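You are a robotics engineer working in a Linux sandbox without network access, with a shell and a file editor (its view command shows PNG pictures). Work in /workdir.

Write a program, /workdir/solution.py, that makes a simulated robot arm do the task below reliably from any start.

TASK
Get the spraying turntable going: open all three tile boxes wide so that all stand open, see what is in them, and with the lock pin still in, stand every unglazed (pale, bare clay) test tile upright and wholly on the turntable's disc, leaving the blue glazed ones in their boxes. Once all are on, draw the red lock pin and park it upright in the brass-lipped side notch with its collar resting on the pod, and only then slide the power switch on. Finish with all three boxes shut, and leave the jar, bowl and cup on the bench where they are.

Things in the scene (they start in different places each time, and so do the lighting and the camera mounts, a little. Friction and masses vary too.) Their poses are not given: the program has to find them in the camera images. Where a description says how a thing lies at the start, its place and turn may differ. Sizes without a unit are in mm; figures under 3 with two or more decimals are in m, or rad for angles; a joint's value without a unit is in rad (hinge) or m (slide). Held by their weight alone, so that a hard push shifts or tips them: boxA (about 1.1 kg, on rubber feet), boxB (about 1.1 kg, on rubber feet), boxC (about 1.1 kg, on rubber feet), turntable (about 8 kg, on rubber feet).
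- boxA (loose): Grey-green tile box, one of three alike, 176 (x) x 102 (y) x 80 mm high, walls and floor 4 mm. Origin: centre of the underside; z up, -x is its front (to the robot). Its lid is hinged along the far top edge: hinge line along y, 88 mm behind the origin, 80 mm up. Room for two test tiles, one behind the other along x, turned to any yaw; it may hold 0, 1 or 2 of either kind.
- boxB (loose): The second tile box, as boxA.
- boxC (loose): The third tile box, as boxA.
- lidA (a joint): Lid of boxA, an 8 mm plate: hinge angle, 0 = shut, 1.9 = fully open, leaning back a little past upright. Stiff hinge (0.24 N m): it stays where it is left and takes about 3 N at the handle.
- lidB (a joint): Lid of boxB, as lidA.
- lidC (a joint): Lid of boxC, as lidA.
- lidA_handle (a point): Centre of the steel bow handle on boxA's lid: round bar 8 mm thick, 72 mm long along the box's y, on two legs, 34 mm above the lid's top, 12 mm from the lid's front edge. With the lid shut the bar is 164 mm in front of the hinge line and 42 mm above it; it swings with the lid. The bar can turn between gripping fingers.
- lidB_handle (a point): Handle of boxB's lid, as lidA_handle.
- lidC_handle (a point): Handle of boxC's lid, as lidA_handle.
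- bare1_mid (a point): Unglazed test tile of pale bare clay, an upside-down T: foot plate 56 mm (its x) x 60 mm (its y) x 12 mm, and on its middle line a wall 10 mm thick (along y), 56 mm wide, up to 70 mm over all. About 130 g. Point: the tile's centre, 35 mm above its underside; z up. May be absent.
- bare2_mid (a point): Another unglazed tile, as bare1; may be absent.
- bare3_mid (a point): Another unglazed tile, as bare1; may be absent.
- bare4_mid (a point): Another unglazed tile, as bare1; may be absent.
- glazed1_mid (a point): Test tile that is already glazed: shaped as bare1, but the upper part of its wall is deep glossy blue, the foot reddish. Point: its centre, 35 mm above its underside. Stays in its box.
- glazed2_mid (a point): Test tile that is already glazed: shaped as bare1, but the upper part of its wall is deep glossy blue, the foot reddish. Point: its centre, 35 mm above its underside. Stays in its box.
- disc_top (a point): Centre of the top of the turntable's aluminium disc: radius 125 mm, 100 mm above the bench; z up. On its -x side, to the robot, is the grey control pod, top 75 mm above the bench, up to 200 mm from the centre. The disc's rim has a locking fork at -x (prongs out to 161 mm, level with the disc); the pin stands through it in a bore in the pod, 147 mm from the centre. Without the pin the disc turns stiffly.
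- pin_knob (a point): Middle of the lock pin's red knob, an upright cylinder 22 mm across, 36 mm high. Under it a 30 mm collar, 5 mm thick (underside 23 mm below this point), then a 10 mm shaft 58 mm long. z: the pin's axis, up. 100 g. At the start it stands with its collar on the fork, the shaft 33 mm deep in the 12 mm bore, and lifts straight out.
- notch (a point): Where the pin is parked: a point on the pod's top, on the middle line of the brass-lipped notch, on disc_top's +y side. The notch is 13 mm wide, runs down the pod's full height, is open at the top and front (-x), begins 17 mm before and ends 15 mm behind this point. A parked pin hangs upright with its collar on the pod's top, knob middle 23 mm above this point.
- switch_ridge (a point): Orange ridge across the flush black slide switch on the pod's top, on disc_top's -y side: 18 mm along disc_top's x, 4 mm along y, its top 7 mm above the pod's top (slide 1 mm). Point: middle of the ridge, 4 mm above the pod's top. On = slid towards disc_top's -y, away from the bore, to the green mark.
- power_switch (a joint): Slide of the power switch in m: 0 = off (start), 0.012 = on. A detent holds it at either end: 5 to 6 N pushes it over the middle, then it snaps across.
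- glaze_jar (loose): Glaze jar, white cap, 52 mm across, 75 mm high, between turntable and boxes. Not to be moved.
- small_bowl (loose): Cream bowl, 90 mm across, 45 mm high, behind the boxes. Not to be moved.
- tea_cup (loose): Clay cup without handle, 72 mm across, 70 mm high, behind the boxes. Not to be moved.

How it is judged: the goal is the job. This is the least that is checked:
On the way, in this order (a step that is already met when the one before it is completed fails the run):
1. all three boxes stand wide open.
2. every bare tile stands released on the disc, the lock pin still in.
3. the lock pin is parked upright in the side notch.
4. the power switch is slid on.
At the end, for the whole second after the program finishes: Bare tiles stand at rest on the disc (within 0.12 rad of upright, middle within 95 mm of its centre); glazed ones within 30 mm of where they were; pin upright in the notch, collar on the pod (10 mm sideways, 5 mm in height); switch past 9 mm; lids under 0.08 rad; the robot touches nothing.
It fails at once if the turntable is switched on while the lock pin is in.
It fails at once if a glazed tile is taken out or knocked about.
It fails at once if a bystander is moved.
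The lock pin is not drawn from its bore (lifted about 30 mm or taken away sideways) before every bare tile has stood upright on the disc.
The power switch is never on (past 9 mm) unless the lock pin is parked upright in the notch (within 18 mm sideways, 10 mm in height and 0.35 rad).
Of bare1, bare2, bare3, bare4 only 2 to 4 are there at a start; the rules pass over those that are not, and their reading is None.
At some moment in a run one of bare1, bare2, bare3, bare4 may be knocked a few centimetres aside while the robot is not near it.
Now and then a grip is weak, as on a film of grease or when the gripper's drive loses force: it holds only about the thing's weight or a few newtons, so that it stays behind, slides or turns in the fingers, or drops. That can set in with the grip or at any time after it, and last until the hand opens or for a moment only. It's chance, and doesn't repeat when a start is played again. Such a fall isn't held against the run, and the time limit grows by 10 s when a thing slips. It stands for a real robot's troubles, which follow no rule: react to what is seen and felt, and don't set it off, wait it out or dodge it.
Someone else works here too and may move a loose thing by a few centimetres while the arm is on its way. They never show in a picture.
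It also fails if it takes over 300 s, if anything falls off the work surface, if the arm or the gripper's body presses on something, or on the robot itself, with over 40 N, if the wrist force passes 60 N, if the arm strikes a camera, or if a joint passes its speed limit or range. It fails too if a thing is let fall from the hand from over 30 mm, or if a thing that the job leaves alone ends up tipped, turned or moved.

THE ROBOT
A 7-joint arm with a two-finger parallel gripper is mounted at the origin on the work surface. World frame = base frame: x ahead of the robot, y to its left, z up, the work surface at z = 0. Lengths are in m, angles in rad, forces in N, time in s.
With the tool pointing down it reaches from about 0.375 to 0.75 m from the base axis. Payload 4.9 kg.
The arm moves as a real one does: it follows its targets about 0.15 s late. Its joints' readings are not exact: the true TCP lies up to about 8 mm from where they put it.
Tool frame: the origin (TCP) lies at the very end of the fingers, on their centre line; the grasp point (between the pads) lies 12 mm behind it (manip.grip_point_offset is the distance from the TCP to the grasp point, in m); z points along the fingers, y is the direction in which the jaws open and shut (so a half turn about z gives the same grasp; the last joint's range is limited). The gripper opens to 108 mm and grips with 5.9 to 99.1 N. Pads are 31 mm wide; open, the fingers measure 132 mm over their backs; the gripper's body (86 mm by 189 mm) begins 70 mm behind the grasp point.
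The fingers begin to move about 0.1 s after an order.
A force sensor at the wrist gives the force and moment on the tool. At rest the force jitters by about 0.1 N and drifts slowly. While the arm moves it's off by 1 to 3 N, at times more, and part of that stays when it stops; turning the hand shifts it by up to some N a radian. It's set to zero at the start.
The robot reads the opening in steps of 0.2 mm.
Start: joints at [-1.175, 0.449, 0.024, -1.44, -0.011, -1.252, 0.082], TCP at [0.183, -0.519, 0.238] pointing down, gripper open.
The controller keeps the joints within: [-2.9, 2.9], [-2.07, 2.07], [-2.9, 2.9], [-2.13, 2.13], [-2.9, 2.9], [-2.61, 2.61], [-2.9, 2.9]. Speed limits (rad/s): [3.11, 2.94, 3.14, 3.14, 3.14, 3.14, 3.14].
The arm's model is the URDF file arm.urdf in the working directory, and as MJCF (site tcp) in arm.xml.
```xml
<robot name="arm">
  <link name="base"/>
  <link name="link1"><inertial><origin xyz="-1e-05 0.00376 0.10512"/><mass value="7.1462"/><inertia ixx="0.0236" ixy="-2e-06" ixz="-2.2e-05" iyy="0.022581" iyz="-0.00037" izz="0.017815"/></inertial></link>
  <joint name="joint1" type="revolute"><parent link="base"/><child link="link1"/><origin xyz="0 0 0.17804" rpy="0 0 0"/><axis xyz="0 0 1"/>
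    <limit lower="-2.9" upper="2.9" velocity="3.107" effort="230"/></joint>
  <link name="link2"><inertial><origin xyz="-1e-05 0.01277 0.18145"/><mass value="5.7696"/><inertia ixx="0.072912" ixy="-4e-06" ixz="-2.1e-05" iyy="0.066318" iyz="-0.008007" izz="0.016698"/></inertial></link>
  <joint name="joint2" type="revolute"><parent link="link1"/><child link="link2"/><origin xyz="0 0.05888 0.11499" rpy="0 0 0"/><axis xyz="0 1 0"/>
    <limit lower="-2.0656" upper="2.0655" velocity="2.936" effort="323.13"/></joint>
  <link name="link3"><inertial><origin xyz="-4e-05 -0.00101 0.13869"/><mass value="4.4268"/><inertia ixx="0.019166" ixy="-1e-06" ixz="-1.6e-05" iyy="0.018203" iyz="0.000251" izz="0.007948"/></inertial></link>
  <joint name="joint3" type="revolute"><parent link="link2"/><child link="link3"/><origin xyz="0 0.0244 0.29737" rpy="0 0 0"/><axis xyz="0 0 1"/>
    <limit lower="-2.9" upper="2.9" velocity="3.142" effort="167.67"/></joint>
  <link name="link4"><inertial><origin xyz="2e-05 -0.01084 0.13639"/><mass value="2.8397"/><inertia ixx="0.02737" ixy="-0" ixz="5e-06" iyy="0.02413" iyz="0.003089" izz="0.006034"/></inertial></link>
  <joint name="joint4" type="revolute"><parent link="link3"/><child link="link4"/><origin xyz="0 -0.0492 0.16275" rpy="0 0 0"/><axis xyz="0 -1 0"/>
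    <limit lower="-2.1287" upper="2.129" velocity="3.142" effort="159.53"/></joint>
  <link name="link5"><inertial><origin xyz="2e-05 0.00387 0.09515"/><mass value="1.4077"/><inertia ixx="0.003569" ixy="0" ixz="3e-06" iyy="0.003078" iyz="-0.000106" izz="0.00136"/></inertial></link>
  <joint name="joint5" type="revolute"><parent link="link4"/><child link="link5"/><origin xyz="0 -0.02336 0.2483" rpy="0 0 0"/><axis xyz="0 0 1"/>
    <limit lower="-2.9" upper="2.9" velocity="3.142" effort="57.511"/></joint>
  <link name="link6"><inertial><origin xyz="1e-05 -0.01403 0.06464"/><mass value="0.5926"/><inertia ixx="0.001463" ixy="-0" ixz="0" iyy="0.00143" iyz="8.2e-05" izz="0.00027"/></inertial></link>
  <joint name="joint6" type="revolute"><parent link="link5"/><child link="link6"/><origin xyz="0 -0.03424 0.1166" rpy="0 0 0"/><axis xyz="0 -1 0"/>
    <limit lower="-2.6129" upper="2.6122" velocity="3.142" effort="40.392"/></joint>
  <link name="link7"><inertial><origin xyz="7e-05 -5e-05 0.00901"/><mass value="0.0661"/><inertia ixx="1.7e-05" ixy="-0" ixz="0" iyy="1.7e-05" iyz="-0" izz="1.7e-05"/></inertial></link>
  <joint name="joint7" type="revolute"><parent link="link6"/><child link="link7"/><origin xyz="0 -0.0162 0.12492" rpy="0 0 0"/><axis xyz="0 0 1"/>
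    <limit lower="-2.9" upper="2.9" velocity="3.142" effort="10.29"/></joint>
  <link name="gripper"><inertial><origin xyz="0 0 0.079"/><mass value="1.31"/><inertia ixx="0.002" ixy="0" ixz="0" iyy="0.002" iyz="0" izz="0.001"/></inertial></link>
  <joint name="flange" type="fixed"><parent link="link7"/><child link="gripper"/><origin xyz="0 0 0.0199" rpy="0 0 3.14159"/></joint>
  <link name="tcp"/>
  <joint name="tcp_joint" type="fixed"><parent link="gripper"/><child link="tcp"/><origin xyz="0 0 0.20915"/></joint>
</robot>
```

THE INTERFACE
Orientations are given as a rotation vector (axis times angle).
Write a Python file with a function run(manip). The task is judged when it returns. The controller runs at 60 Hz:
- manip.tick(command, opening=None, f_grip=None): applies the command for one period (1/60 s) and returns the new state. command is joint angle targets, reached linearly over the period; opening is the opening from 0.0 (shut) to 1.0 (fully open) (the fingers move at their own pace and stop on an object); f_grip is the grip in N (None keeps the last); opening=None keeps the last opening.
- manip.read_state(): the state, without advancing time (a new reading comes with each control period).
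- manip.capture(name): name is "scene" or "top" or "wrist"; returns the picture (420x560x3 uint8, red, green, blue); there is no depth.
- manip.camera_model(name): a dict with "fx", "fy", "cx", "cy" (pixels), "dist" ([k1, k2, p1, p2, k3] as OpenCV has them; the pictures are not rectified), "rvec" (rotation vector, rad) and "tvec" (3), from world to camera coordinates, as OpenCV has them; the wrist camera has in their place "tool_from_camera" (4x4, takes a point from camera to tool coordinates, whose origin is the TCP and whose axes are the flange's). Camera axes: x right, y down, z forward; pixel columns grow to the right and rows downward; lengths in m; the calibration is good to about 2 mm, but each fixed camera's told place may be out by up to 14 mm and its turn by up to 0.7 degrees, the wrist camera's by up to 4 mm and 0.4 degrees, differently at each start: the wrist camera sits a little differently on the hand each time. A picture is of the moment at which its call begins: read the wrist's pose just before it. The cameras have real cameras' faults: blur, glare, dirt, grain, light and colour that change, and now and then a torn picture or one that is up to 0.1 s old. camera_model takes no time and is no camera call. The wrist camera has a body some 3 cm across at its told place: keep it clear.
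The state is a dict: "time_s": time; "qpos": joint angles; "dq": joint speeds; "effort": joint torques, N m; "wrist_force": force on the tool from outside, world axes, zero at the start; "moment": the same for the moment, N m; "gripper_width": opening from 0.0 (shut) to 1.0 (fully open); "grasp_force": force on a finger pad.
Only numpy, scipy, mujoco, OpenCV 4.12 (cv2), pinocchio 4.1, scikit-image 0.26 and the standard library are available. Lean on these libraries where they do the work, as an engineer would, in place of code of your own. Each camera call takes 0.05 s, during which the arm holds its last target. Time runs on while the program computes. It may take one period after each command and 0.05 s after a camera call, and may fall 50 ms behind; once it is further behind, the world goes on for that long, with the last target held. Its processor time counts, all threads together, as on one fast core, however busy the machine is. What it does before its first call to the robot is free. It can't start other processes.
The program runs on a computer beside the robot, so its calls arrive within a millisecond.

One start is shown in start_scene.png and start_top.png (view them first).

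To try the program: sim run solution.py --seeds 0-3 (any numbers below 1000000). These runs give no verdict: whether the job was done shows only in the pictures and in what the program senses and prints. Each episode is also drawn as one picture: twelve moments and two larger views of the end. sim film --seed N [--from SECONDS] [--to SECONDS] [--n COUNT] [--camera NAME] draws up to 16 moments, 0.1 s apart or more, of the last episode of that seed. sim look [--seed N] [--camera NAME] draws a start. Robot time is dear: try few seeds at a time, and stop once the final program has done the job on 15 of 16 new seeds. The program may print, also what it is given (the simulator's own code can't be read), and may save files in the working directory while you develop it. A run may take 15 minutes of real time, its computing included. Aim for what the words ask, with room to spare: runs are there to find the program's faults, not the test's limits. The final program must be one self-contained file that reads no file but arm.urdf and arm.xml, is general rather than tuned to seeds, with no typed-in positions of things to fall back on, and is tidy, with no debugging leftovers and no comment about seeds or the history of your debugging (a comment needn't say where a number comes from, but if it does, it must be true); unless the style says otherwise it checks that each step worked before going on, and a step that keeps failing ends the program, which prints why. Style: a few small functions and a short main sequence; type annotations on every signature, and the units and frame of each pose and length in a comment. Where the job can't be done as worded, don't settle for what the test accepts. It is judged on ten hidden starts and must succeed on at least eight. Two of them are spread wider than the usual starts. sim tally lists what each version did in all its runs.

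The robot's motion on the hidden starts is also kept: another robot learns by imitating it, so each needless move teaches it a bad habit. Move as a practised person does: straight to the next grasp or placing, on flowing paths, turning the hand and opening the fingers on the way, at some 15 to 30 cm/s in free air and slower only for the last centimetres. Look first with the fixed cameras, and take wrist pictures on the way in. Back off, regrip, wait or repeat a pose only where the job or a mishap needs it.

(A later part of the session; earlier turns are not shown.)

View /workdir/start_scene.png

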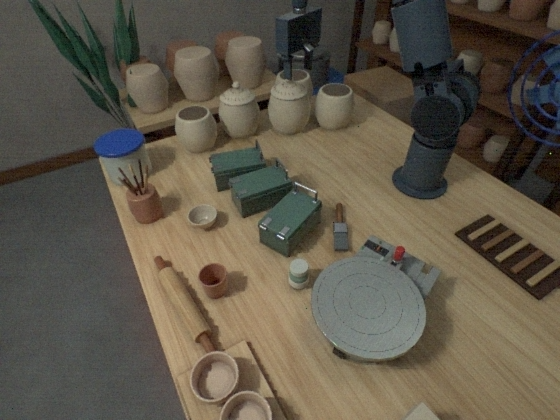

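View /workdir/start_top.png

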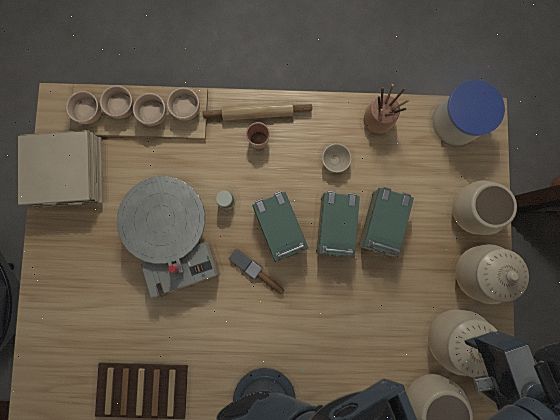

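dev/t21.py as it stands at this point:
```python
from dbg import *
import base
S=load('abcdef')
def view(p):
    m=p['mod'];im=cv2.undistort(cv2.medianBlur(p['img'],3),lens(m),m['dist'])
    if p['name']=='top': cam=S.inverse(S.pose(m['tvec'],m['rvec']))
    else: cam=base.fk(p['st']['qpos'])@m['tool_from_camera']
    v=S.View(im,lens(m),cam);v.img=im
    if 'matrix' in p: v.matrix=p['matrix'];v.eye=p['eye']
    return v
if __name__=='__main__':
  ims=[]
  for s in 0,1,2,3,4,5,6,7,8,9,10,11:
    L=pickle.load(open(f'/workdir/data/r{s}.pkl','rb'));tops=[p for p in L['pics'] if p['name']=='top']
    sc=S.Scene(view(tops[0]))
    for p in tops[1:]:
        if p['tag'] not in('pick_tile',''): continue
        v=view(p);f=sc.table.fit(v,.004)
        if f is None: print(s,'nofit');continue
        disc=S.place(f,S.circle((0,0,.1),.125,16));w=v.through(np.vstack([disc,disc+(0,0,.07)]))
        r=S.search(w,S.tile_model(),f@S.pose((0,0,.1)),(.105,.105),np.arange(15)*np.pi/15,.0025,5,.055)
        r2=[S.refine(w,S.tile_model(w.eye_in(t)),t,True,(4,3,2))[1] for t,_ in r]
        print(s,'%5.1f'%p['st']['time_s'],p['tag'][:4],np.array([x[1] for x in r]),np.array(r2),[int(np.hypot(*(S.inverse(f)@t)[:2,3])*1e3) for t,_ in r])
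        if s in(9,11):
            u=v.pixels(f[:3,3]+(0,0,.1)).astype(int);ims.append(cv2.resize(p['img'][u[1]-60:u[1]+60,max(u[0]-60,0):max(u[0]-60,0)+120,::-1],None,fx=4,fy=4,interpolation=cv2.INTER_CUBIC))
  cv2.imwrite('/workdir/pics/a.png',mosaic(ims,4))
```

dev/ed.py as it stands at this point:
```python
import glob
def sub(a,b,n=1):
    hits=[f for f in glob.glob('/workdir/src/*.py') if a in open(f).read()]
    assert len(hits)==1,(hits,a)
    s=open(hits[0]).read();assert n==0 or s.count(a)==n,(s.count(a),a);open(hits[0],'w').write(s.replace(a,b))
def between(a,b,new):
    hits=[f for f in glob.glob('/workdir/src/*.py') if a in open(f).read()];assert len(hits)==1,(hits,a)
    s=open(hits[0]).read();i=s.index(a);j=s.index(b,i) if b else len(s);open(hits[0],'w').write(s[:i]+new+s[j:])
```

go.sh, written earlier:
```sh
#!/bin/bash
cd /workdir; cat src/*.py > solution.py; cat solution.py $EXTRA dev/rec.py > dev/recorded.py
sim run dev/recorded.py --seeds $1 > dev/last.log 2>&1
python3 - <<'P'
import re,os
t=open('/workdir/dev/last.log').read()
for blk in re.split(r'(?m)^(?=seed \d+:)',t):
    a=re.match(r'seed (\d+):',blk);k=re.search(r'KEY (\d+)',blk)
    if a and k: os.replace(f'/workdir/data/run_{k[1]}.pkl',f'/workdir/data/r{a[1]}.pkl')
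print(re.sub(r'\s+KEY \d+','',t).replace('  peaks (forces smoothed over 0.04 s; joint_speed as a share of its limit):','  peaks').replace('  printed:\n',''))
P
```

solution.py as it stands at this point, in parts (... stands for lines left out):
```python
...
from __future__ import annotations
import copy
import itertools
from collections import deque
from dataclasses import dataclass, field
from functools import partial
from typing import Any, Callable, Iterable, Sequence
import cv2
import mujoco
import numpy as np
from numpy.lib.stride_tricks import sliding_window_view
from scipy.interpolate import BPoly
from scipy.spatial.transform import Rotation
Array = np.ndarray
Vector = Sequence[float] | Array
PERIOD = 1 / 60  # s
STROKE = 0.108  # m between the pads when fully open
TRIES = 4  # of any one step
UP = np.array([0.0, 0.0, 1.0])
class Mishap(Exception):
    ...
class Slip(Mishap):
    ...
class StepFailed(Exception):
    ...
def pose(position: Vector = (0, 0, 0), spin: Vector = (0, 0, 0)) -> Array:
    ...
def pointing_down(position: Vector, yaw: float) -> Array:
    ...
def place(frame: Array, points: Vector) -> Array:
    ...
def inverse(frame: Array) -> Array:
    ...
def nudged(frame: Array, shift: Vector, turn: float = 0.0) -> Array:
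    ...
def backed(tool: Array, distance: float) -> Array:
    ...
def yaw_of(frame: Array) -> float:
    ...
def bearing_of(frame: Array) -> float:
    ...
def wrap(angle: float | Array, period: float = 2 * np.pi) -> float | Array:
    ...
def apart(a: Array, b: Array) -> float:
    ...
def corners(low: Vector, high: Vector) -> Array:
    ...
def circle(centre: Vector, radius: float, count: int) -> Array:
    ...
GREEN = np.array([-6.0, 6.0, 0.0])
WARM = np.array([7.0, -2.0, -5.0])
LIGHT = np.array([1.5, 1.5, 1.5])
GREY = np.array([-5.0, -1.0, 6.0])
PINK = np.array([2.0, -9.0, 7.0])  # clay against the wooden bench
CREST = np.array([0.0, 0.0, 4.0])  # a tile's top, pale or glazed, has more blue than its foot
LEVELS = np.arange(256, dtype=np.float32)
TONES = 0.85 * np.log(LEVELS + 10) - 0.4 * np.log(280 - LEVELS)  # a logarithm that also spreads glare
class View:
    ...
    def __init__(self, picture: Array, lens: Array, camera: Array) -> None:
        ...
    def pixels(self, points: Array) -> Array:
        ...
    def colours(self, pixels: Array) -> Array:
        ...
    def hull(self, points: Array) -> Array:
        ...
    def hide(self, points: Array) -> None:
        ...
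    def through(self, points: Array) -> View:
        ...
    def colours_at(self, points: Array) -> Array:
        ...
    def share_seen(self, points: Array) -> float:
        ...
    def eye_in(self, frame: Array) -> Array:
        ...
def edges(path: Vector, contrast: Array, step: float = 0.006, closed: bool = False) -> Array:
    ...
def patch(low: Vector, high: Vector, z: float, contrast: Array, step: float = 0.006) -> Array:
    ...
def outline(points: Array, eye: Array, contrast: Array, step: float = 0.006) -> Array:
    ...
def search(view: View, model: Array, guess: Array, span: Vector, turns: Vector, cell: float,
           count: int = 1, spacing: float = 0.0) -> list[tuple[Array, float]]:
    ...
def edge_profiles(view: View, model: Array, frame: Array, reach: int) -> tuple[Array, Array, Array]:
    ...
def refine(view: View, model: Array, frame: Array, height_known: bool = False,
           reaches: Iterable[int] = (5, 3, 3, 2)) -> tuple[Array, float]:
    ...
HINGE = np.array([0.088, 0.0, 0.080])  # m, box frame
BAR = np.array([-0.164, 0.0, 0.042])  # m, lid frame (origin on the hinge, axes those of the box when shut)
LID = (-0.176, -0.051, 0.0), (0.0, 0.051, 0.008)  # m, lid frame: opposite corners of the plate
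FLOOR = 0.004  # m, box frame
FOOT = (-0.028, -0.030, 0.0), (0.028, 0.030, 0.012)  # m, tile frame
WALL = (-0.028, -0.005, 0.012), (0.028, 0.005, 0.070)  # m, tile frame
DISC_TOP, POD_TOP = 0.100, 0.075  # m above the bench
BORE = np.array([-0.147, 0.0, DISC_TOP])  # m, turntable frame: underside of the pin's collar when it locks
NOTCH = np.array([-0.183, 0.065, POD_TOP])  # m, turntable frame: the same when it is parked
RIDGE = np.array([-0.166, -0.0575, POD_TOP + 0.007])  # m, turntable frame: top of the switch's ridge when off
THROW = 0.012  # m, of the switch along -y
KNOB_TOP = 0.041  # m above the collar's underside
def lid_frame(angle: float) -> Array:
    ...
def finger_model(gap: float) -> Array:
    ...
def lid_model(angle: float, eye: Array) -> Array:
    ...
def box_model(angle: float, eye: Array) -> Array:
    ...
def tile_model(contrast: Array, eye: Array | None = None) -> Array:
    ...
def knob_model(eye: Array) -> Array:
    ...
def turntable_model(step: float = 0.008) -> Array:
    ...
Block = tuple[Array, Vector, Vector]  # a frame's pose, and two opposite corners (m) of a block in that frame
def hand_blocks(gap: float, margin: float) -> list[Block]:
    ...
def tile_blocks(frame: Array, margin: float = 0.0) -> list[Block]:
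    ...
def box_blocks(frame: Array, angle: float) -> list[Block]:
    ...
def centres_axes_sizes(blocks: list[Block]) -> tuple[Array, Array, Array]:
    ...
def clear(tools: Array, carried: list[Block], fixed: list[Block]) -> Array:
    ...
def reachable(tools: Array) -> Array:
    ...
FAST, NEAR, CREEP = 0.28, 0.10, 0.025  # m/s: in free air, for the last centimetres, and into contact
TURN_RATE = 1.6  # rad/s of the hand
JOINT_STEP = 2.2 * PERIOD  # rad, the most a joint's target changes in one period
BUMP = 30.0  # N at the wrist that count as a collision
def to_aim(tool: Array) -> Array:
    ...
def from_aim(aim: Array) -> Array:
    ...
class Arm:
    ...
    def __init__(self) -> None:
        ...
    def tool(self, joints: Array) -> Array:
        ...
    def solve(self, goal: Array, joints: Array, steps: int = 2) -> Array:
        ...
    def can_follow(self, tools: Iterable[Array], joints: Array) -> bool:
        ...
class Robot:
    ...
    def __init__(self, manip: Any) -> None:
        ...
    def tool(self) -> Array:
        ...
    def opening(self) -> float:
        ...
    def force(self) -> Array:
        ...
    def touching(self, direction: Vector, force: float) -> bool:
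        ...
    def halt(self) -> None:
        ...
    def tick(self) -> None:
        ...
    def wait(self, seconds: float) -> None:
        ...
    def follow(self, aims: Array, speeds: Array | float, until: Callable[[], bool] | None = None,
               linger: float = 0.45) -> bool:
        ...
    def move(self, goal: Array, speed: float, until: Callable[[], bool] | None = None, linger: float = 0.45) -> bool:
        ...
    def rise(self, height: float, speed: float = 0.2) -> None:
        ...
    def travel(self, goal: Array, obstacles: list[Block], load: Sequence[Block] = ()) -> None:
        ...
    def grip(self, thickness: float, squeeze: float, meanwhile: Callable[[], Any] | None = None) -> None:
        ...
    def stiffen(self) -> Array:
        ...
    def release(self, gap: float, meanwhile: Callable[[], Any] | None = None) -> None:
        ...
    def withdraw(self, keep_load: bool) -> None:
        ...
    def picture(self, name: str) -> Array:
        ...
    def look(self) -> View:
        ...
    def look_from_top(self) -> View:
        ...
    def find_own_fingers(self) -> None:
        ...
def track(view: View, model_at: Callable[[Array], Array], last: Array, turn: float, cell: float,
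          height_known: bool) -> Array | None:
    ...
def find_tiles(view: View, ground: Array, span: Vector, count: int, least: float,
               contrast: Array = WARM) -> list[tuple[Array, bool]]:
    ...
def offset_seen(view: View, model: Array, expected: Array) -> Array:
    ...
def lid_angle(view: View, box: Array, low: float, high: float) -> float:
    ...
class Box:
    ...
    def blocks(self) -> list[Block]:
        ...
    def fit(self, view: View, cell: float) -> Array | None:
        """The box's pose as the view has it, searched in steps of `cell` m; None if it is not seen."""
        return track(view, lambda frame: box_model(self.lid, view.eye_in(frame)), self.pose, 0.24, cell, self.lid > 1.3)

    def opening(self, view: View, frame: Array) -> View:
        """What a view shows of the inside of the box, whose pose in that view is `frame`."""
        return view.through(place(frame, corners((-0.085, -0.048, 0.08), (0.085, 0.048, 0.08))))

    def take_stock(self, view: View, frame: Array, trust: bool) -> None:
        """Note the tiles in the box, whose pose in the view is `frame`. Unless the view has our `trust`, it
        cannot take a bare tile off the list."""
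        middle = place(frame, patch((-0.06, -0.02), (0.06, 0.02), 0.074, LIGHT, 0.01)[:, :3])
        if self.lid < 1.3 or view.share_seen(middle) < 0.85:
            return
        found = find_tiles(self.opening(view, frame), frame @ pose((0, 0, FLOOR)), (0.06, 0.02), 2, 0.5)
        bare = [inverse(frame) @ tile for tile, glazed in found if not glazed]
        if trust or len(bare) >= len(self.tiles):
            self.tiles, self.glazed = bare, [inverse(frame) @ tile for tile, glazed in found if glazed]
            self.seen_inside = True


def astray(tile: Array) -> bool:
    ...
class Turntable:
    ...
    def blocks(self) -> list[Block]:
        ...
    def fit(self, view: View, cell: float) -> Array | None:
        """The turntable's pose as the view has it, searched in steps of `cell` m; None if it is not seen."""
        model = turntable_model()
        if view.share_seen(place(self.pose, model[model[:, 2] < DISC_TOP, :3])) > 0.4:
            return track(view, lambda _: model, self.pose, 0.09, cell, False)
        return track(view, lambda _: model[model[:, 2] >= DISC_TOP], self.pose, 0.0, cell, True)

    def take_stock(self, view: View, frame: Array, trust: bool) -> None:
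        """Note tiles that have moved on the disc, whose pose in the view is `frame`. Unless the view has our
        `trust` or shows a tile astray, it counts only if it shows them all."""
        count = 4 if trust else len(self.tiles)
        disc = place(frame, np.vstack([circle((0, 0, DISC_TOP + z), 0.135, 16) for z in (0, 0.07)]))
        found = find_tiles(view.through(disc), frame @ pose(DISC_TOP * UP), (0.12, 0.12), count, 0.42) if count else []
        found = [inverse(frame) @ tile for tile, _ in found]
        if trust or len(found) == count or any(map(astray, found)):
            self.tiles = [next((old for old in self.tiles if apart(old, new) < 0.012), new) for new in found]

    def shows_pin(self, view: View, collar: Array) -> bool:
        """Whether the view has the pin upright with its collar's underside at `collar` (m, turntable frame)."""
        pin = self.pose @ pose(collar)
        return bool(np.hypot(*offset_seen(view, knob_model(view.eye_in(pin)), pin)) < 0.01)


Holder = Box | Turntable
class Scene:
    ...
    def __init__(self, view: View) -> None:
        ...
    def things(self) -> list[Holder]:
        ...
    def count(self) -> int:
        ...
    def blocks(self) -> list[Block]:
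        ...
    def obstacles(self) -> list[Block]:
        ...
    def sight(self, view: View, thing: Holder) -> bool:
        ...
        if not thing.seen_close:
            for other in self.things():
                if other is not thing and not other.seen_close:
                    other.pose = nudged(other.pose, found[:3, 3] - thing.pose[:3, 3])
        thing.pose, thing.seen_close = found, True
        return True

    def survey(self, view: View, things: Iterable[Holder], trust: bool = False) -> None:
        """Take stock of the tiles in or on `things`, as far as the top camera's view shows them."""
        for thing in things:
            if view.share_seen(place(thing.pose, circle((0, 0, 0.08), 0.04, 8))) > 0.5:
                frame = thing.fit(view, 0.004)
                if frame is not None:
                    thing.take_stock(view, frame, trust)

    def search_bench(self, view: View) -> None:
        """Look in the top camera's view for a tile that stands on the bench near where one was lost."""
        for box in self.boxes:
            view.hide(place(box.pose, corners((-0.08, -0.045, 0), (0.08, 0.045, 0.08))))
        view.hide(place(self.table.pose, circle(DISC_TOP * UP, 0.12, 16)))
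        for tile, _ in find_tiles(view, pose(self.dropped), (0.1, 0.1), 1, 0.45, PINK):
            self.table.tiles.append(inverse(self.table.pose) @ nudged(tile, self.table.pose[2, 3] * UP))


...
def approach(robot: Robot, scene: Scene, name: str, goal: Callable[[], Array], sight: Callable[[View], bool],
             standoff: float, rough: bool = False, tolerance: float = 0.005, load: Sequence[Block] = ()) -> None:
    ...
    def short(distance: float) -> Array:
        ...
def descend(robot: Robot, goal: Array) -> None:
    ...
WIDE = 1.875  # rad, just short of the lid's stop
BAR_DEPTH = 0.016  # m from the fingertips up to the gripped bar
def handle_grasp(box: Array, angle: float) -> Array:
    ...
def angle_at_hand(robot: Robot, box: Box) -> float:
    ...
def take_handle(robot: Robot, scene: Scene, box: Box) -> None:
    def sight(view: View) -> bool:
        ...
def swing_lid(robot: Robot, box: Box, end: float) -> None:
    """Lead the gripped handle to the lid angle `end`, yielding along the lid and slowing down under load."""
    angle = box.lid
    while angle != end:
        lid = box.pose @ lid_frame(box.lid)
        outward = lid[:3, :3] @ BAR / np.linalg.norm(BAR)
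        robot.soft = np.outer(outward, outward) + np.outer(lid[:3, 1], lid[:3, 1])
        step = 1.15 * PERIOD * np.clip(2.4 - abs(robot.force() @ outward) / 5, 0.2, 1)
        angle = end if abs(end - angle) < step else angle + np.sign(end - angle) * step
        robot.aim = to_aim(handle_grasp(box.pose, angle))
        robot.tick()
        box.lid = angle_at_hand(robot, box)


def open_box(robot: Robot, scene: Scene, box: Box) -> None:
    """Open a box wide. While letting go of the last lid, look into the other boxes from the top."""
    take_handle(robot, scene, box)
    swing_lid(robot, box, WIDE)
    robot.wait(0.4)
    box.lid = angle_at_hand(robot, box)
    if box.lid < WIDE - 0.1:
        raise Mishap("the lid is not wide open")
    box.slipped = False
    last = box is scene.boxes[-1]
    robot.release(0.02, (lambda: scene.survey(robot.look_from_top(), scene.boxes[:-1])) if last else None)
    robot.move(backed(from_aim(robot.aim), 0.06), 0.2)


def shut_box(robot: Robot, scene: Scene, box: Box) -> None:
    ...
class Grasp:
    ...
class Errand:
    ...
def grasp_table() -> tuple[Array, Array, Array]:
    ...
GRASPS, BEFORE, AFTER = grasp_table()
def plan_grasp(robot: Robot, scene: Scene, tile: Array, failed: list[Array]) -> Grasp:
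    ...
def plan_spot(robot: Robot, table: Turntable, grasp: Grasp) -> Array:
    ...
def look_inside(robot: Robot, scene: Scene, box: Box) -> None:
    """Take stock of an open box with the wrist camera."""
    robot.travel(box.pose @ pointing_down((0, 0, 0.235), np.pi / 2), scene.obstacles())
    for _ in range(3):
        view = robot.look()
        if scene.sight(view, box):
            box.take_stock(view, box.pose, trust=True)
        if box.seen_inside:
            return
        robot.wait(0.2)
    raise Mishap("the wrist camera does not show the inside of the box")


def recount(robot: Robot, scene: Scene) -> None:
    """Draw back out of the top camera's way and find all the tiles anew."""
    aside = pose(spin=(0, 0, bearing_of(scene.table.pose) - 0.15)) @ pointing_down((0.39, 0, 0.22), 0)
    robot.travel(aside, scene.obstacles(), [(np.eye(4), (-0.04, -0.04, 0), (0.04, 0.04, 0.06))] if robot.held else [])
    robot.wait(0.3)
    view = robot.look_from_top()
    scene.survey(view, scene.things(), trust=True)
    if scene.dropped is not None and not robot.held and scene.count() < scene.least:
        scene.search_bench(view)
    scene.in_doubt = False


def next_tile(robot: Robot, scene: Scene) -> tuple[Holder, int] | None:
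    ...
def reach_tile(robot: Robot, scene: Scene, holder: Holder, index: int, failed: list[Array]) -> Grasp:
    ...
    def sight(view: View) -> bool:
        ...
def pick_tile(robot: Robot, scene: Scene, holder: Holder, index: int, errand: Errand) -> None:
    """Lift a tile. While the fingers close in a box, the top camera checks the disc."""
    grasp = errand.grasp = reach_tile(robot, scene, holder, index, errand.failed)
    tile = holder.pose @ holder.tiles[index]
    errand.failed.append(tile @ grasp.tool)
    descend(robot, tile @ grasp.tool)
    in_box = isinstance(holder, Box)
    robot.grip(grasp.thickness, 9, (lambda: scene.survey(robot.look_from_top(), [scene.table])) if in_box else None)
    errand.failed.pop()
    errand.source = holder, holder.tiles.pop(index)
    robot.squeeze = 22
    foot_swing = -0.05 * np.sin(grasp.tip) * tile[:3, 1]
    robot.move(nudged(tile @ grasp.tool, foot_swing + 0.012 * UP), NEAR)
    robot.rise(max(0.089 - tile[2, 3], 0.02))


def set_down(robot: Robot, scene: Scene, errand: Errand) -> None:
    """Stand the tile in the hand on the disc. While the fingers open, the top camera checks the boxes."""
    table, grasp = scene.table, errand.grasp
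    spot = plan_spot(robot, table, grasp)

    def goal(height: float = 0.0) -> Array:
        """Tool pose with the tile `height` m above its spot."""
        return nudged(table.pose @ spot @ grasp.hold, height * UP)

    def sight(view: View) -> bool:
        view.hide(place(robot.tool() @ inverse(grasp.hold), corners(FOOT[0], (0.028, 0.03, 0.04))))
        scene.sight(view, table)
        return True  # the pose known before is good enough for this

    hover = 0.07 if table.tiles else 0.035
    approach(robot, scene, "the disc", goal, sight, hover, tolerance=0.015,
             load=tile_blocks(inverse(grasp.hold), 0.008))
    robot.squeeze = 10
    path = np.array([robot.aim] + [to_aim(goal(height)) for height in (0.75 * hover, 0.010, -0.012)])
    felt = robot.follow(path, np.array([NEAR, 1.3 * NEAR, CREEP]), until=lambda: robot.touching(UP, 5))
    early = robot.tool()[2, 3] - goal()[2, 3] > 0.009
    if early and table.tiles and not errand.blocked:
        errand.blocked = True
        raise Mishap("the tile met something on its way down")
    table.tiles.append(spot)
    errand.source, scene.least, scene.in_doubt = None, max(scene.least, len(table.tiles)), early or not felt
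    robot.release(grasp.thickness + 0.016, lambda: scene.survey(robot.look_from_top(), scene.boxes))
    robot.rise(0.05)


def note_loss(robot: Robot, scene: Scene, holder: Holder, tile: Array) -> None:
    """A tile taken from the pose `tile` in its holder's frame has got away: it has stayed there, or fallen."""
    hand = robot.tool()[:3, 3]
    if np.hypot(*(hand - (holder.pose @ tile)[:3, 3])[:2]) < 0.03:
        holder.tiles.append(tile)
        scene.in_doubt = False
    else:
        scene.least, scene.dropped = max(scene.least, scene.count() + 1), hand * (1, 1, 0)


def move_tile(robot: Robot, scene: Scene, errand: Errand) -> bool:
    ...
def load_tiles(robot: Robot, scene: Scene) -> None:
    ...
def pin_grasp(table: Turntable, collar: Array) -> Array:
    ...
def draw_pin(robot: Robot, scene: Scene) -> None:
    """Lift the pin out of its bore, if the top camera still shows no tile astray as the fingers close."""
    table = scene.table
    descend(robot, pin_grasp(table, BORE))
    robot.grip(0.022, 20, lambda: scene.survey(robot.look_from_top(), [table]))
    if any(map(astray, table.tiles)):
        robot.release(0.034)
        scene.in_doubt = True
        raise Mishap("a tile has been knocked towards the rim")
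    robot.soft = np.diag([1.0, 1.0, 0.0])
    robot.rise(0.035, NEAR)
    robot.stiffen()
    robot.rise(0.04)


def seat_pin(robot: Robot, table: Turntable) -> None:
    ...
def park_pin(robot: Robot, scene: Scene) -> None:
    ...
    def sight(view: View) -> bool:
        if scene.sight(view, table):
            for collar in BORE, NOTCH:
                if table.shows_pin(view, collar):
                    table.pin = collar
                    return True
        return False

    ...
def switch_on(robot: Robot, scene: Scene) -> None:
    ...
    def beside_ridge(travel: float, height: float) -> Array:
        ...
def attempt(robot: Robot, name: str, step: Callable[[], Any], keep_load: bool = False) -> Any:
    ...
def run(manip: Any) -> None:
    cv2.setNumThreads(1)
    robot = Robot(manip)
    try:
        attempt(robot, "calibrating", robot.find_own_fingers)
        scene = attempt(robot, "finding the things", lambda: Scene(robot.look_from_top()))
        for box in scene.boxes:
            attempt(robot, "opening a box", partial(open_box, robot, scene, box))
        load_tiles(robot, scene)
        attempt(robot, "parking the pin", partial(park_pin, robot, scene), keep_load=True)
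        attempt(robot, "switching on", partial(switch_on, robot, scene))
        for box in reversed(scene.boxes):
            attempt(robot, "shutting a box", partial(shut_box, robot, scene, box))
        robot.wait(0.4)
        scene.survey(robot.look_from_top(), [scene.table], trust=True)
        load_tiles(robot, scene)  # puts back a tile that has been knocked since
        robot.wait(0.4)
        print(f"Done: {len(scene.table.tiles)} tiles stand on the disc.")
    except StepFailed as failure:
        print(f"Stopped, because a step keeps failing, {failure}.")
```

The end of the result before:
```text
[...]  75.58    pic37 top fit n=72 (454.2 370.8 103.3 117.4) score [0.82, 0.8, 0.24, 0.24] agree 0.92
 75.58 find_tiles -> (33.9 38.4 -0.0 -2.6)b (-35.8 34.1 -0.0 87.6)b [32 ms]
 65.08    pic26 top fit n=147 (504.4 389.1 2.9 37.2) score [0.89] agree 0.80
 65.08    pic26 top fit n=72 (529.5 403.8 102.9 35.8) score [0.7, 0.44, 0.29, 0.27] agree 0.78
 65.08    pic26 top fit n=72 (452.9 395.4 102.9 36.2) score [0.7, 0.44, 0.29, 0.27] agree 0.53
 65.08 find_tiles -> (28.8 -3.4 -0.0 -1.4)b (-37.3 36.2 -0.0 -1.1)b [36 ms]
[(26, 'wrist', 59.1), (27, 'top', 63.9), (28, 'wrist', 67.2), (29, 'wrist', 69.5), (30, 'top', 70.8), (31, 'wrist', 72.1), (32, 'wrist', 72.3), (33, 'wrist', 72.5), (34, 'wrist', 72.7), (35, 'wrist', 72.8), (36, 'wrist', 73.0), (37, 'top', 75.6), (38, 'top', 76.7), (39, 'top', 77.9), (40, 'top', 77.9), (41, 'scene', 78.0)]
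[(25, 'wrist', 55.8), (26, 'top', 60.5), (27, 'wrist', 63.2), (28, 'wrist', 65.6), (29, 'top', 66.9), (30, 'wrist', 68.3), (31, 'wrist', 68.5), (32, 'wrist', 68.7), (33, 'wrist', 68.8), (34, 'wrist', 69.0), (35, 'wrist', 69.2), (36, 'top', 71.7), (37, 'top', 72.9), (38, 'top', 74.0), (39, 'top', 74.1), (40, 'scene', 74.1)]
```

```bash
cd /workdir/dev && cat > t25.py <<'E'
from t21 import *
for rad,rad2 in (.135,.135),(.125,.125),(.122,.122),(.122,.1):
  true=[];false=[];rim=[]
  for s in range(12):
    L=pickle.load(open(f'/workdir/data/r{s}.pkl','rb'));tops=[p for p in L['pics'] if p['name']=='top']
    sc=S.Scene(view(tops[0]))
    for p in tops[1:]:
        if p['tag'] not in('pick_tile','','draw_pin') and 'draw_pin' not in p['tag']: continue
        v=view(p);f=sc.table.fit(v,.004)
        if f is None: continue
        w=v.through(S.place(f,np.vstack([S.circle((0,0,.1),rad,24),S.circle((0,0,.17),rad2,24)])))
        r=S.search(w,S.tile_model(S.WARM),f@S.pose((0,0,.1)),(.115,.115),np.arange(15)*np.pi/15,.0025,5,.055)
        for t,scr in r:
            a=S.refine(w,S.tile_model(S.WARM,w.eye_in(t)),t,True,(4,3,2))[1];d=np.hypot(*(S.inverse(f)@t)[:2,3])
            if scr>.28: (true if d<.07 else rim).append((round(scr,2),round(a,2),s,int(d*1e3)))
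  print(rad,rad2,'inner lowest',sorted(true)[:7]);print('   outer highest',sorted(rim)[::-1][:14])
E
python3 t25.py
```

```text
0.135 0.135 inner lowest [(0.28, 0.26, 5, 43), (0.29, 0.26, 5, 43), (0.29, 0.42, 6, 3), (0.32, 0.61, 11, 49), (0.42, 0.38, 9, 47), (0.44, 0.51, 11, 53), (0.45, 0.53, 5, 53)]
   outer highest [(0.69, 0.72, 1, 105), (0.53, 0.68, 9, 108), (0.38, 0.49, 9, 103), (0.34, 0.53, 9, 114), (0.34, 0.49, 9, 114), (0.33, 0.51, 9, 114), (0.33, 0.51, 2, 108), (0.33, 0.47, 9, 114), (0.32, 0.39, 6, 96), (0.32, 0.36, 6, 93), (0.32, 0.31, 2, 103), (0.31, 0.53, 9, 132), (0.31, 0.39, 9, 117), (0.31, 0.38, 7, 100)]
0.125 0.125 inner lowest [(0.28, 0.26, 5, 43), (0.29, 0.26, 5, 43), (0.29, 0.42, 6, 3), (0.32, 0.61, 11, 49), (0.42, 0.38, 9, 47), (0.44, 0.51, 11, 53), (0.45, 0.53, 5, 53)]
   outer highest [(0.69, 0.72, 1, 105), (0.52, 0.82, 9, 108), (0.34, 0.44, 9, 103), (0.32, 0.38, 6, 95), (0.32, 0.38, 6, 93), (0.32, 0.29, 2, 95), (0.3, 0.42, 7, 106), (0.29, 0.44, 7, 108), (0.29, 0.38, 7, 106), (0.29, 0.38, 7, 106), (0.29, 0.38, 0, 92), (0.29, 0.32, 5, 96), (0.29, 0.3, 2, 103), (0.28, 0.27, 0, 84)]
0.122 0.122 inner lowest [(0.28, 0.26, 5, 43), (0.29, 0.26, 5, 43), (0.29, 0.42, 6, 3), (0.32, 0.61, 11, 49), (0.42, 0.38, 9, 47), (0.44, 0.51, 11, 53), (0.45, 0.53, 5, 53)]
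   outer highest [(0.66, 0.74, 1, 105), (0.49, 0.79, 9, 108), (0.32, 0.41, 6, 93), (0.32, 0.35, 9, 99), (0.31, 0.39, 6, 96), (0.31, 0.34, 2, 95), (0.29, 0.41, 0, 92), (0.29, 0.39, 7, 100), (0.29, 0.33, 5, 96), (0.28, 0.35, 7, 107), (0.28, 0.34, 7, 107)]
0.122 0.1 inner lowest [(0.28, 0.26, 5, 43), (0.29, 0.26, 5, 43), (0.29, 0.42, 6, 3), (0.32, 0.61, 11, 49), (0.42, 0.38, 9, 47), (0.44, 0.51, 11, 53), (0.45, 0.53, 5, 53)]
   outer highest [(0.35, 0.72, 1, 102), (0.33, 0.47, 9, 107), (0.32, 0.38, 9, 99), (0.31, 0.34, 2, 95), (0.29, 0.41, 0, 92), (0.29, 0.39, 7, 100), (0.29, 0.33, 5, 96)]
```

```bash
cd /workdir/dev && python3 - <<'E'
from ed import *
between('''    def take_stock(self, view: View, frame: Array, trust: bool) -> None:
        """Note tiles that have moved''','    def shows_pin','''    def tiles_seen(self, view: View, frame: Array, count: int) -> list[Array]:
        """Poses (turntable frame) of up to `count` tiles on the disc, whose pose in the view is `frame`. A tile
        that has not clearly moved keeps the pose it has on the list."""
        disc = place(frame, np.vstack([circle((0, 0, DISC_TOP + z), 0.124, 24) for z in (0, 0.07)]))
        found = find_tiles(view.through(disc), frame @ pose(DISC_TOP * UP), (0.115, 0.115), count, 0.42)
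        found = [inverse(frame) @ tile for tile, _ in found]
        return [next((old for old in self.tiles if apart(old, new) < 0.012), new) for new in found]

''')
between('    def survey(self','    def search_bench','''    def survey_boxes(self, view: View, trust: bool = False) -> None:
        """Take stock of the open boxes that the top camera's view shows."""
        for box in self.boxes:
            if box.lid > 1.3 and view.share_seen(place(box.pose, circle(0.08 * UP, 0.04, 8))) > 0.5:
                frame = box.fit(view, 0.004)
                if frame is not None:
                    box.take_stock(view, frame, trust)

    def survey_disc(self, view: View, trust: bool = False, extra: int = 0) -> None:
        """Find the disc's tiles, and up to `extra` more, in the top camera's view. Unless the view has our
        `trust` or shows a tile astray, it counts only if it shows them all."""
        count = len(self.table.tiles) + extra
        frame = self.table.fit(view, 0.004) if count else None
        found = [] if frame is None else self.table.tiles_seen(view, frame, count)
        if trust or len(found) == count or any(map(astray, found)):
            self.table.tiles = found

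''')
sub('if self.lid < 1.3 or view.share_seen(middle) < 0.85:','if view.share_seen(middle) < 0.85:')
sub('scene.survey(robot.look_from_top(), scene.boxes[:-1])','scene.survey_boxes(robot.look_from_top())')
sub('scene.survey(robot.look_from_top(), scene.boxes)','scene.survey_boxes(robot.look_from_top())')
sub('scene.survey(robot.look_from_top(), [scene.table])','scene.survey_disc(robot.look_from_top())')
sub('scene.survey(robot.look_from_top(), [table])','scene.survey_disc(robot.look_from_top())')
sub('scene.survey(robot.look_from_top(), [scene.table], trust=True)','scene.survey_disc(robot.look_from_top(), trust=True)')
between('    scene.survey(view, scene.things(), trust=True)','    scene.in_doubt = False\n\n\ndef next_tile','''    scene.survey_boxes(view, trust=True)
    known = scene.least - bool(robot.held)
    scene.survey_disc(view, trust=True, extra=max(known - scene.count(), 0))
    if scene.dropped is not None and scene.count() < known:
        scene.search_bench(view)
''')
sub('''        scene.sight(view, table)
        return True  # the pose known before is good enough for this
''','''        before = table.pose
        if scene.sight(view, table) and table.tiles and apart(table.pose, before) < 0.009:
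            table.pose = before  # the tiles are spaced most evenly if all go by the same fix
        return True  # the top camera's fix will do if there is no other
''')
E
grep -n "take_stock" ../src/*.py; python3 show.py 7 sum | sed -n 14,60p; python3 show.py 7 speed
```

View /workdir/pics/a.png

```text
../src/f_scene.py:76:    def take_stock(self, view: View, frame: Array, trust: bool) -> None:
../src/f_scene.py:183:                    box.take_stock(view, frame, trust)
../src/g_task.py:205:            box.take_stock(view, box.pose, trust=True)
 14.09- 15.76 open_box/swing_lid                       F  9.7 dq0.67
 15.78- 16.61 open_box                                 F  6.1 dq0.65
 16.62- 17.48 look_inside                              F  2.8 dq1.05
 17.54- 19.18 pick_tile/approach                       F  2.4 dq1.57
 19.24- 19.79 pick_tile/descend                        F  1.3 dq0.26
 19.81- 20.96 pick_tile                                F  6.4 dq0.46
 20.98- 22.82 set_down/approach                        F  3.1 dq0.71
 22.89- 24.39 set_down                                 F  8.6 dq0.25
 24.41- 26.18 pick_tile/approach                       F  2.4 dq0.90
 26.24- 26.77 pick_tile/descend                        F  1.5 dq0.26
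 26.79- 28.01 pick_tile                                F  7.2 dq0.50
 28.02- 29.73 set_down/approach                        F  3.4 dq0.65
 29.79- 31.51 set_down                                 F  6.6 dq0.32
 31.52- 33.79 pick_tile/approach                       F  2.6 dq0.52
 33.86- 34.39 pick_tile/descend                        F  1.5 dq0.21
 34.41- 35.56 pick_tile                                F  2.8 dq0.43
 35.58- 37.96 set_down/approach                        F  3.8 dq0.49
 38.02- 39.83 set_down                                 F  7.4 dq0.28
 39.84- 42.59 pick_tile/approach                       F  3.2 dq0.50
 42.66- 43.21 pick_tile/descend                        F  1.6 dq0.20
 43.23- 44.38 pick_tile                                F  3.7 dq0.37
 44.39- 47.04 set_down/approach                        F  3.8 dq0.52
 47.11- 48.81 set_down                                 F  8.2 dq0.30
 48.83- 49.79 park_pin/approach                        F  3.0 dq0.45
 49.86- 50.34 park_pin/draw_pin/descend                F  1.5 dq0.25
 50.36- 51.46 park_pin/draw_pin                        F  4.9 dq0.31
 51.48- 53.98 park_pin/seat_pin                        F 19.2 dq0.42
 53.99- 55.04 switch_on/approach                       F  2.4 dq0.52
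 55.11- 57.69 switch_on                                F  6.8 dq0.52
 57.76- 59.26 shut_box/take_handle/approach            F  2.7 dq1.87
 59.33- 59.88 shut_box/take_handle/descend             F  1.7 dq0.29
 59.89- 60.42 shut_box/take_handle                     F  1.4 dq0.25
 60.44- 62.11 shut_box/swing_lid                       F 12.3 dq0.66
 62.12- 63.54 shut_box                                 F 14.2 dq0.54
 63.56- 65.33 shut_box/take_handle/approach            F  3.2 dq1.21
 65.39- 65.94 shut_box/take_handle/descend             F  1.5 dq0.35
 65.96- 66.49 shut_box/take_handle                     F  1.8 dq0.27
 66.51- 68.19 shut_box/swing_lid                       F 12.0 dq0.71
 68.21- 69.62 shut_box                                 F 14.3 dq0.56
 69.64- 71.42 shut_box/take_handle/approach            F  2.3 dq1.24
 71.49- 72.04 shut_box/take_handle/descend             F  1.4 dq0.25
 72.06- 72.59 shut_box/take_handle                     F  1.6 dq0.25
 72.61- 74.33 shut_box/swing_lid                       F 13.2 dq0.72
 74.34- 75.81 shut_box                                 F 14.4 dq0.53
 75.83- 76.66                                          F  2.6 dq0.36
still (<1 cm/s): 7.3 s of 76.7; path 10.63 m
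```

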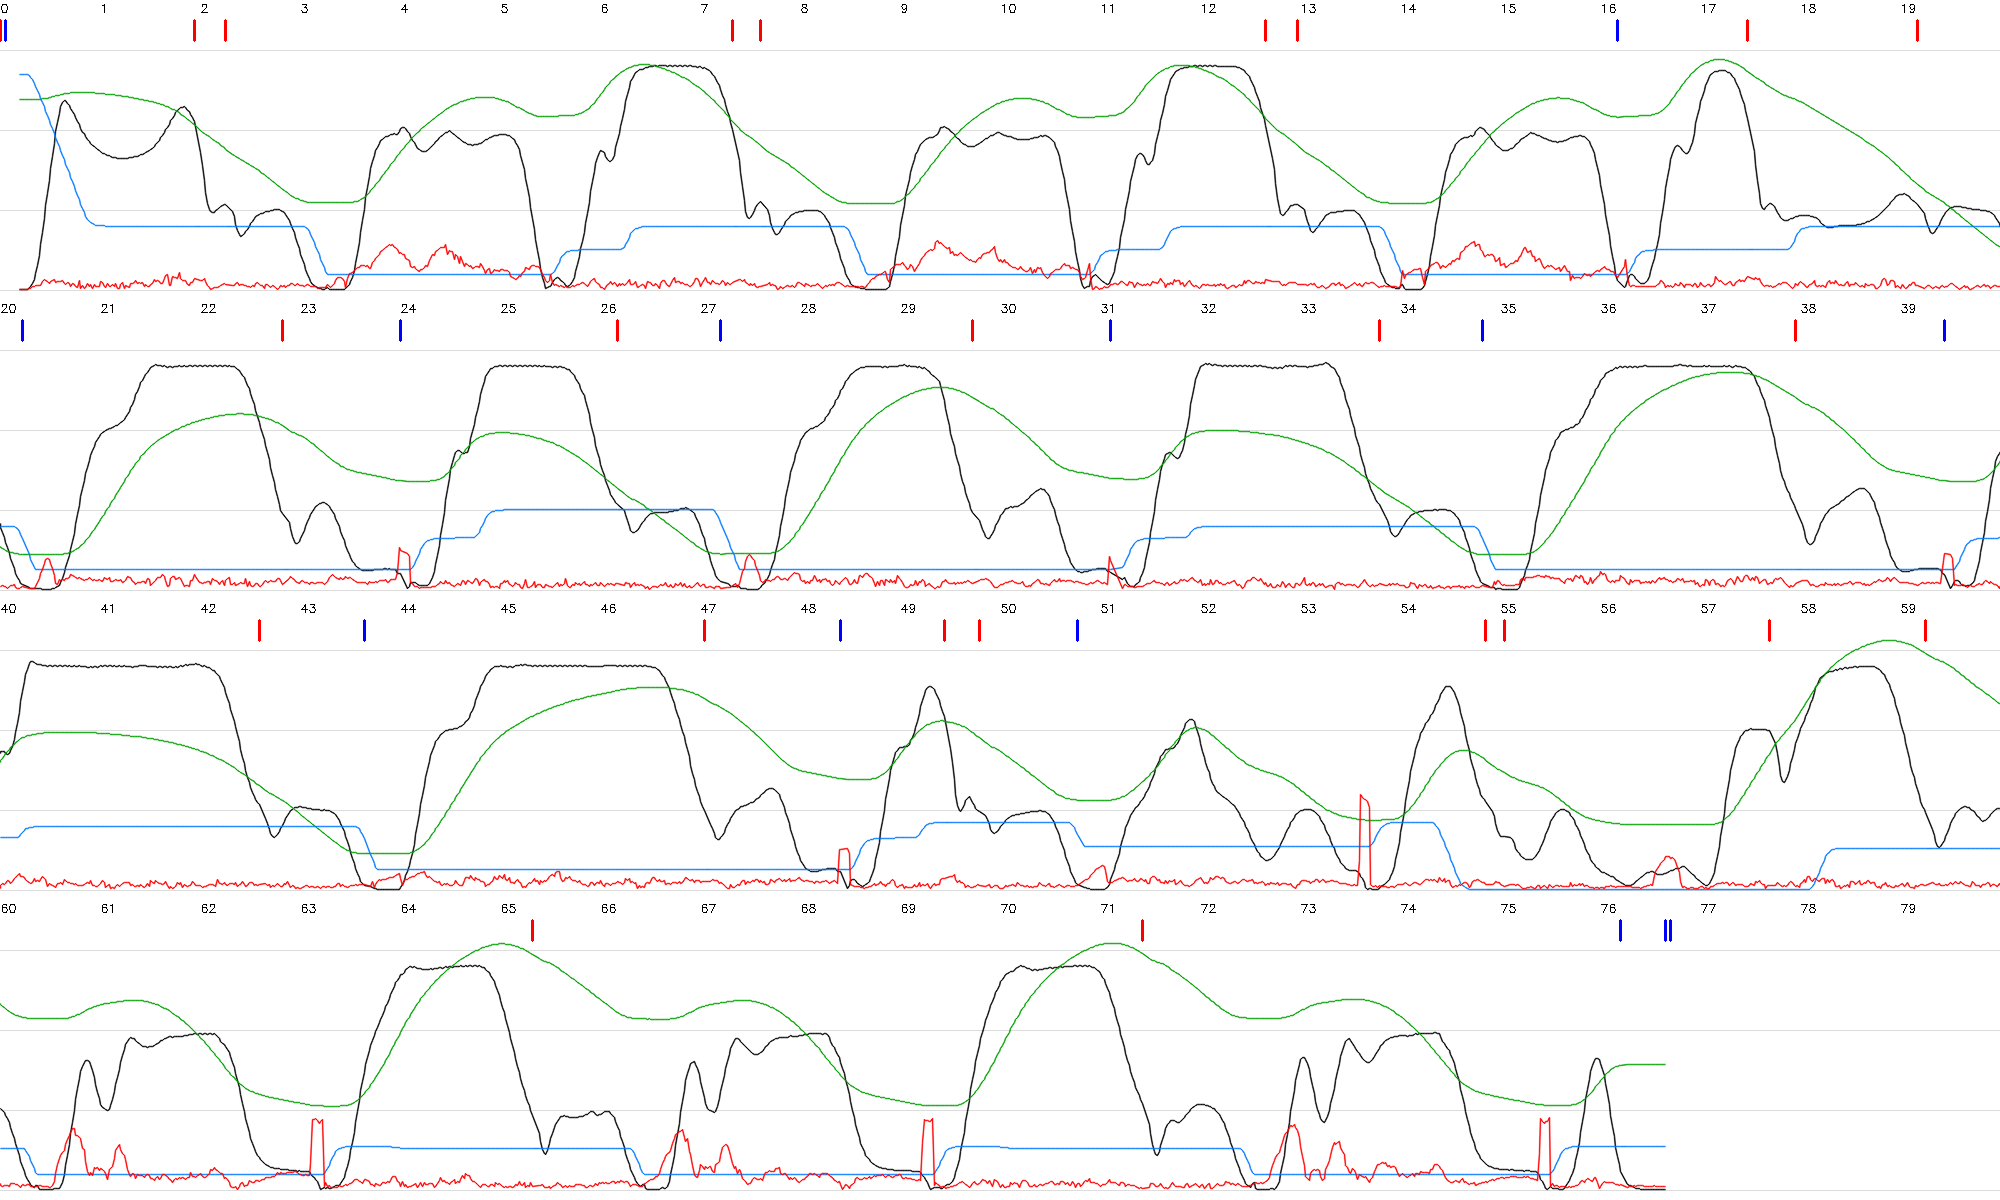

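```bash
cd /workdir/dev && python3 - <<'E'
from ed import *
sub('''    angle = box.lid
    while angle != end:''','''    angle, rate = box.lid, 0.3
    while angle != end:''')
sub('''        step = 1.15 * PERIOD * np.clip(2.4 - abs(robot.force() @ outward) / 5, 0.2, 1)
        angle = end if abs(end - angle) < step else angle + np.sign(end - angle) * step
''','''        rate = min(rate + 1.8 * PERIOD, np.interp(abs(robot.force() @ outward), (10, 16), (1.25, 0.25)))  # rad/s
        angle = end if abs(end - angle) < rate * PERIOD else angle + np.sign(end - angle) * rate * PERIOD
''')
sub('pointing_down((0, 0, 0.235), np.pi / 2)','pointing_down((-0.06, 0, 0.235), 0)')
E
cat > fault_base.py <<'E'

# ======== development fault injection: opens the fingers for a moment
class _Faulty:
    def __init__(s,m,r): s.m=m;s.r=r;s.until=-1;s.o=0;s.done=set()
    def __getattr__(s,k): return getattr(s.m,k)
    def tick(s,q,o,f):
        r=s.r;t=r.state['time_s']
        if r.held and t>s.until:
            for name,cond,dur in _FAULTS:
                if name not in s.done and cond(r,r.tool()[:3,3],'/'.join(_ST),_SCN[0]):
                    s.done.add(name);s.until=t+dur;s.o=(r.held+.005)/STROKE;print('%.1f FAULT'%t,name,(r.tool()[:3,3]*1e3).round());break
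        return s.m.tick(q,s.o if t<s.until else o,f)
_SCN=[None];_ri=Robot.__init__;_si=Scene.__init__
def _i(self,m): _ri(self,m);self.manip=_Faulty(m,self)
Robot.__init__=_i
def _j(self,v): _si(self,v);_SCN[0]=self
Scene.__init__=_j
def _loc(sc,p): return place(inverse(sc.table.pose),p)
def _shift(fn,which,d,turn,when):
    f=globals()[fn];st=[0]
    def g(robot,scene,*a,**k):
        if not st[0] and when(scene,*a): st[0]=1;t=which(scene);t.pose=nudged(t.pose,d,turn);print('%.1f FAULT shifted belief in'%robot.state['time_s'],fn)
        return f(robot,scene,*a,**k)
    globals()[fn]=g
E
cat > f1.py <<'E'
_FAULTS=[('lid open slip',lambda r,p,s,c:'open_box' in s and .7<c.boxes[0].lid<1.5,.4),
 ('stay behind',lambda r,p,s,c:s=='pick_tile',.65),
 ('drop on disc',lambda r,p,s,c:s=='set_down' and len(c.table.tiles)==1 and p[2]<.2,.5),
 ('drop on bench',lambda r,p,s,c:'set_down' in s and len(c.table.tiles)==2 and np.hypot(*_loc(c,p)[:2])<.27,.4),
 ('pin stays',lambda r,p,s,c:'draw_pin' in s,.75),
 ('pin drop in notch',lambda r,p,s,c:'seat_pin' in s and p[2]<.11,.9),
 ('lid shut slip',lambda r,p,s,c:'shut_box' in s and .5<c.boxes[2].lid<1.45,.4)]
_shift('open_box',lambda c:c.boxes[1],(.02,-.025,0),.1,lambda c,b:b is c.boxes[1])
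_shift('shut_box',lambda c:c.boxes[0],(-.025,.02,0),-.1,lambda c,b:b is c.boxes[0])
E
cd .. && EXTRA="dev/fault_base.py dev/f1.py" dev/go.sh 6,8 2>&1 | cut -c1-260
```

```text
seed 6: ran (64.39 s, 0.57 s of it while the program computed)
  peaks {'wrist_N': 17.24, 'joint_speed': 0.58}; upsets: ['bare1 knocked at 21.8 s']
    4.7 FAULT lid open slip [ 547. -259.  207.]
    6.2 FAULT shifted belief in open_box
    20.5 FAULT stay behind [455.  49.  43.]
    21.4 s, loading a tile: it slipped out of the fingers
    34.4 FAULT drop on disc [466. 411. 199.]
    40.9 FAULT drop on bench [548. 139. 262.]
    41.5 s, loading a tile: it slipped out of the fingers
    51.9 s, loading a tile: a tile is missing; it may have fallen over
    56.8 s, loading a tile: the wrist camera gives no steady fix on the tile
    59.1 s, loading a tile: a tile is missing; it may have fallen over
    62.9 s, loading a tile: the wrist camera gives no steady fix on the tile
    Stopped, because a step keeps failing, loading a tile: the wrist camera gives no steady fix on the tile.
seed 8: ran (58.73 s, 0.7 s of it while the program computed)
  peaks {'wrist_N': 53.09, 'joint_speed': 0.51}; upsets: ['bare4 knocked at 17.2 s']
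    4.4 FAULT lid open slip [ 477. -308.  205.]
    5.9 FAULT shifted belief in open_box
    20.4 FAULT stay behind [570. -10.  43.]
    21.3 s, loading a tile: it slipped out of the fingers
    33.7 FAULT drop on disc [442. 362. 199.]
    33.9 s, loading a tile: the tile met something on its way down
    34.4 s, loading a tile: it slipped out of the fingers
    41.7 FAULT drop on bench [504.  81. 244.]
    42.3 s, loading a tile: it slipped out of the fingers
    52.8 s, loading a tile: a tile is missing; it may have fallen over
    54.7 s, loading a tile: a tile is missing; it may have fallen over
    56.0 s, loading a tile: a tile is missing; it may have fallen over
    57.1 s, loading a tile: a tile is missing; it may have fallen over
    Stopped, because a step keeps failing, loading a tile: a tile is missing; it may have fallen over.
seed 6 drawn, picture: /workdir/pics/film_53_6.png
seed 8 drawn, picture: /workdir/pics/film_53_8.png
2 run
```

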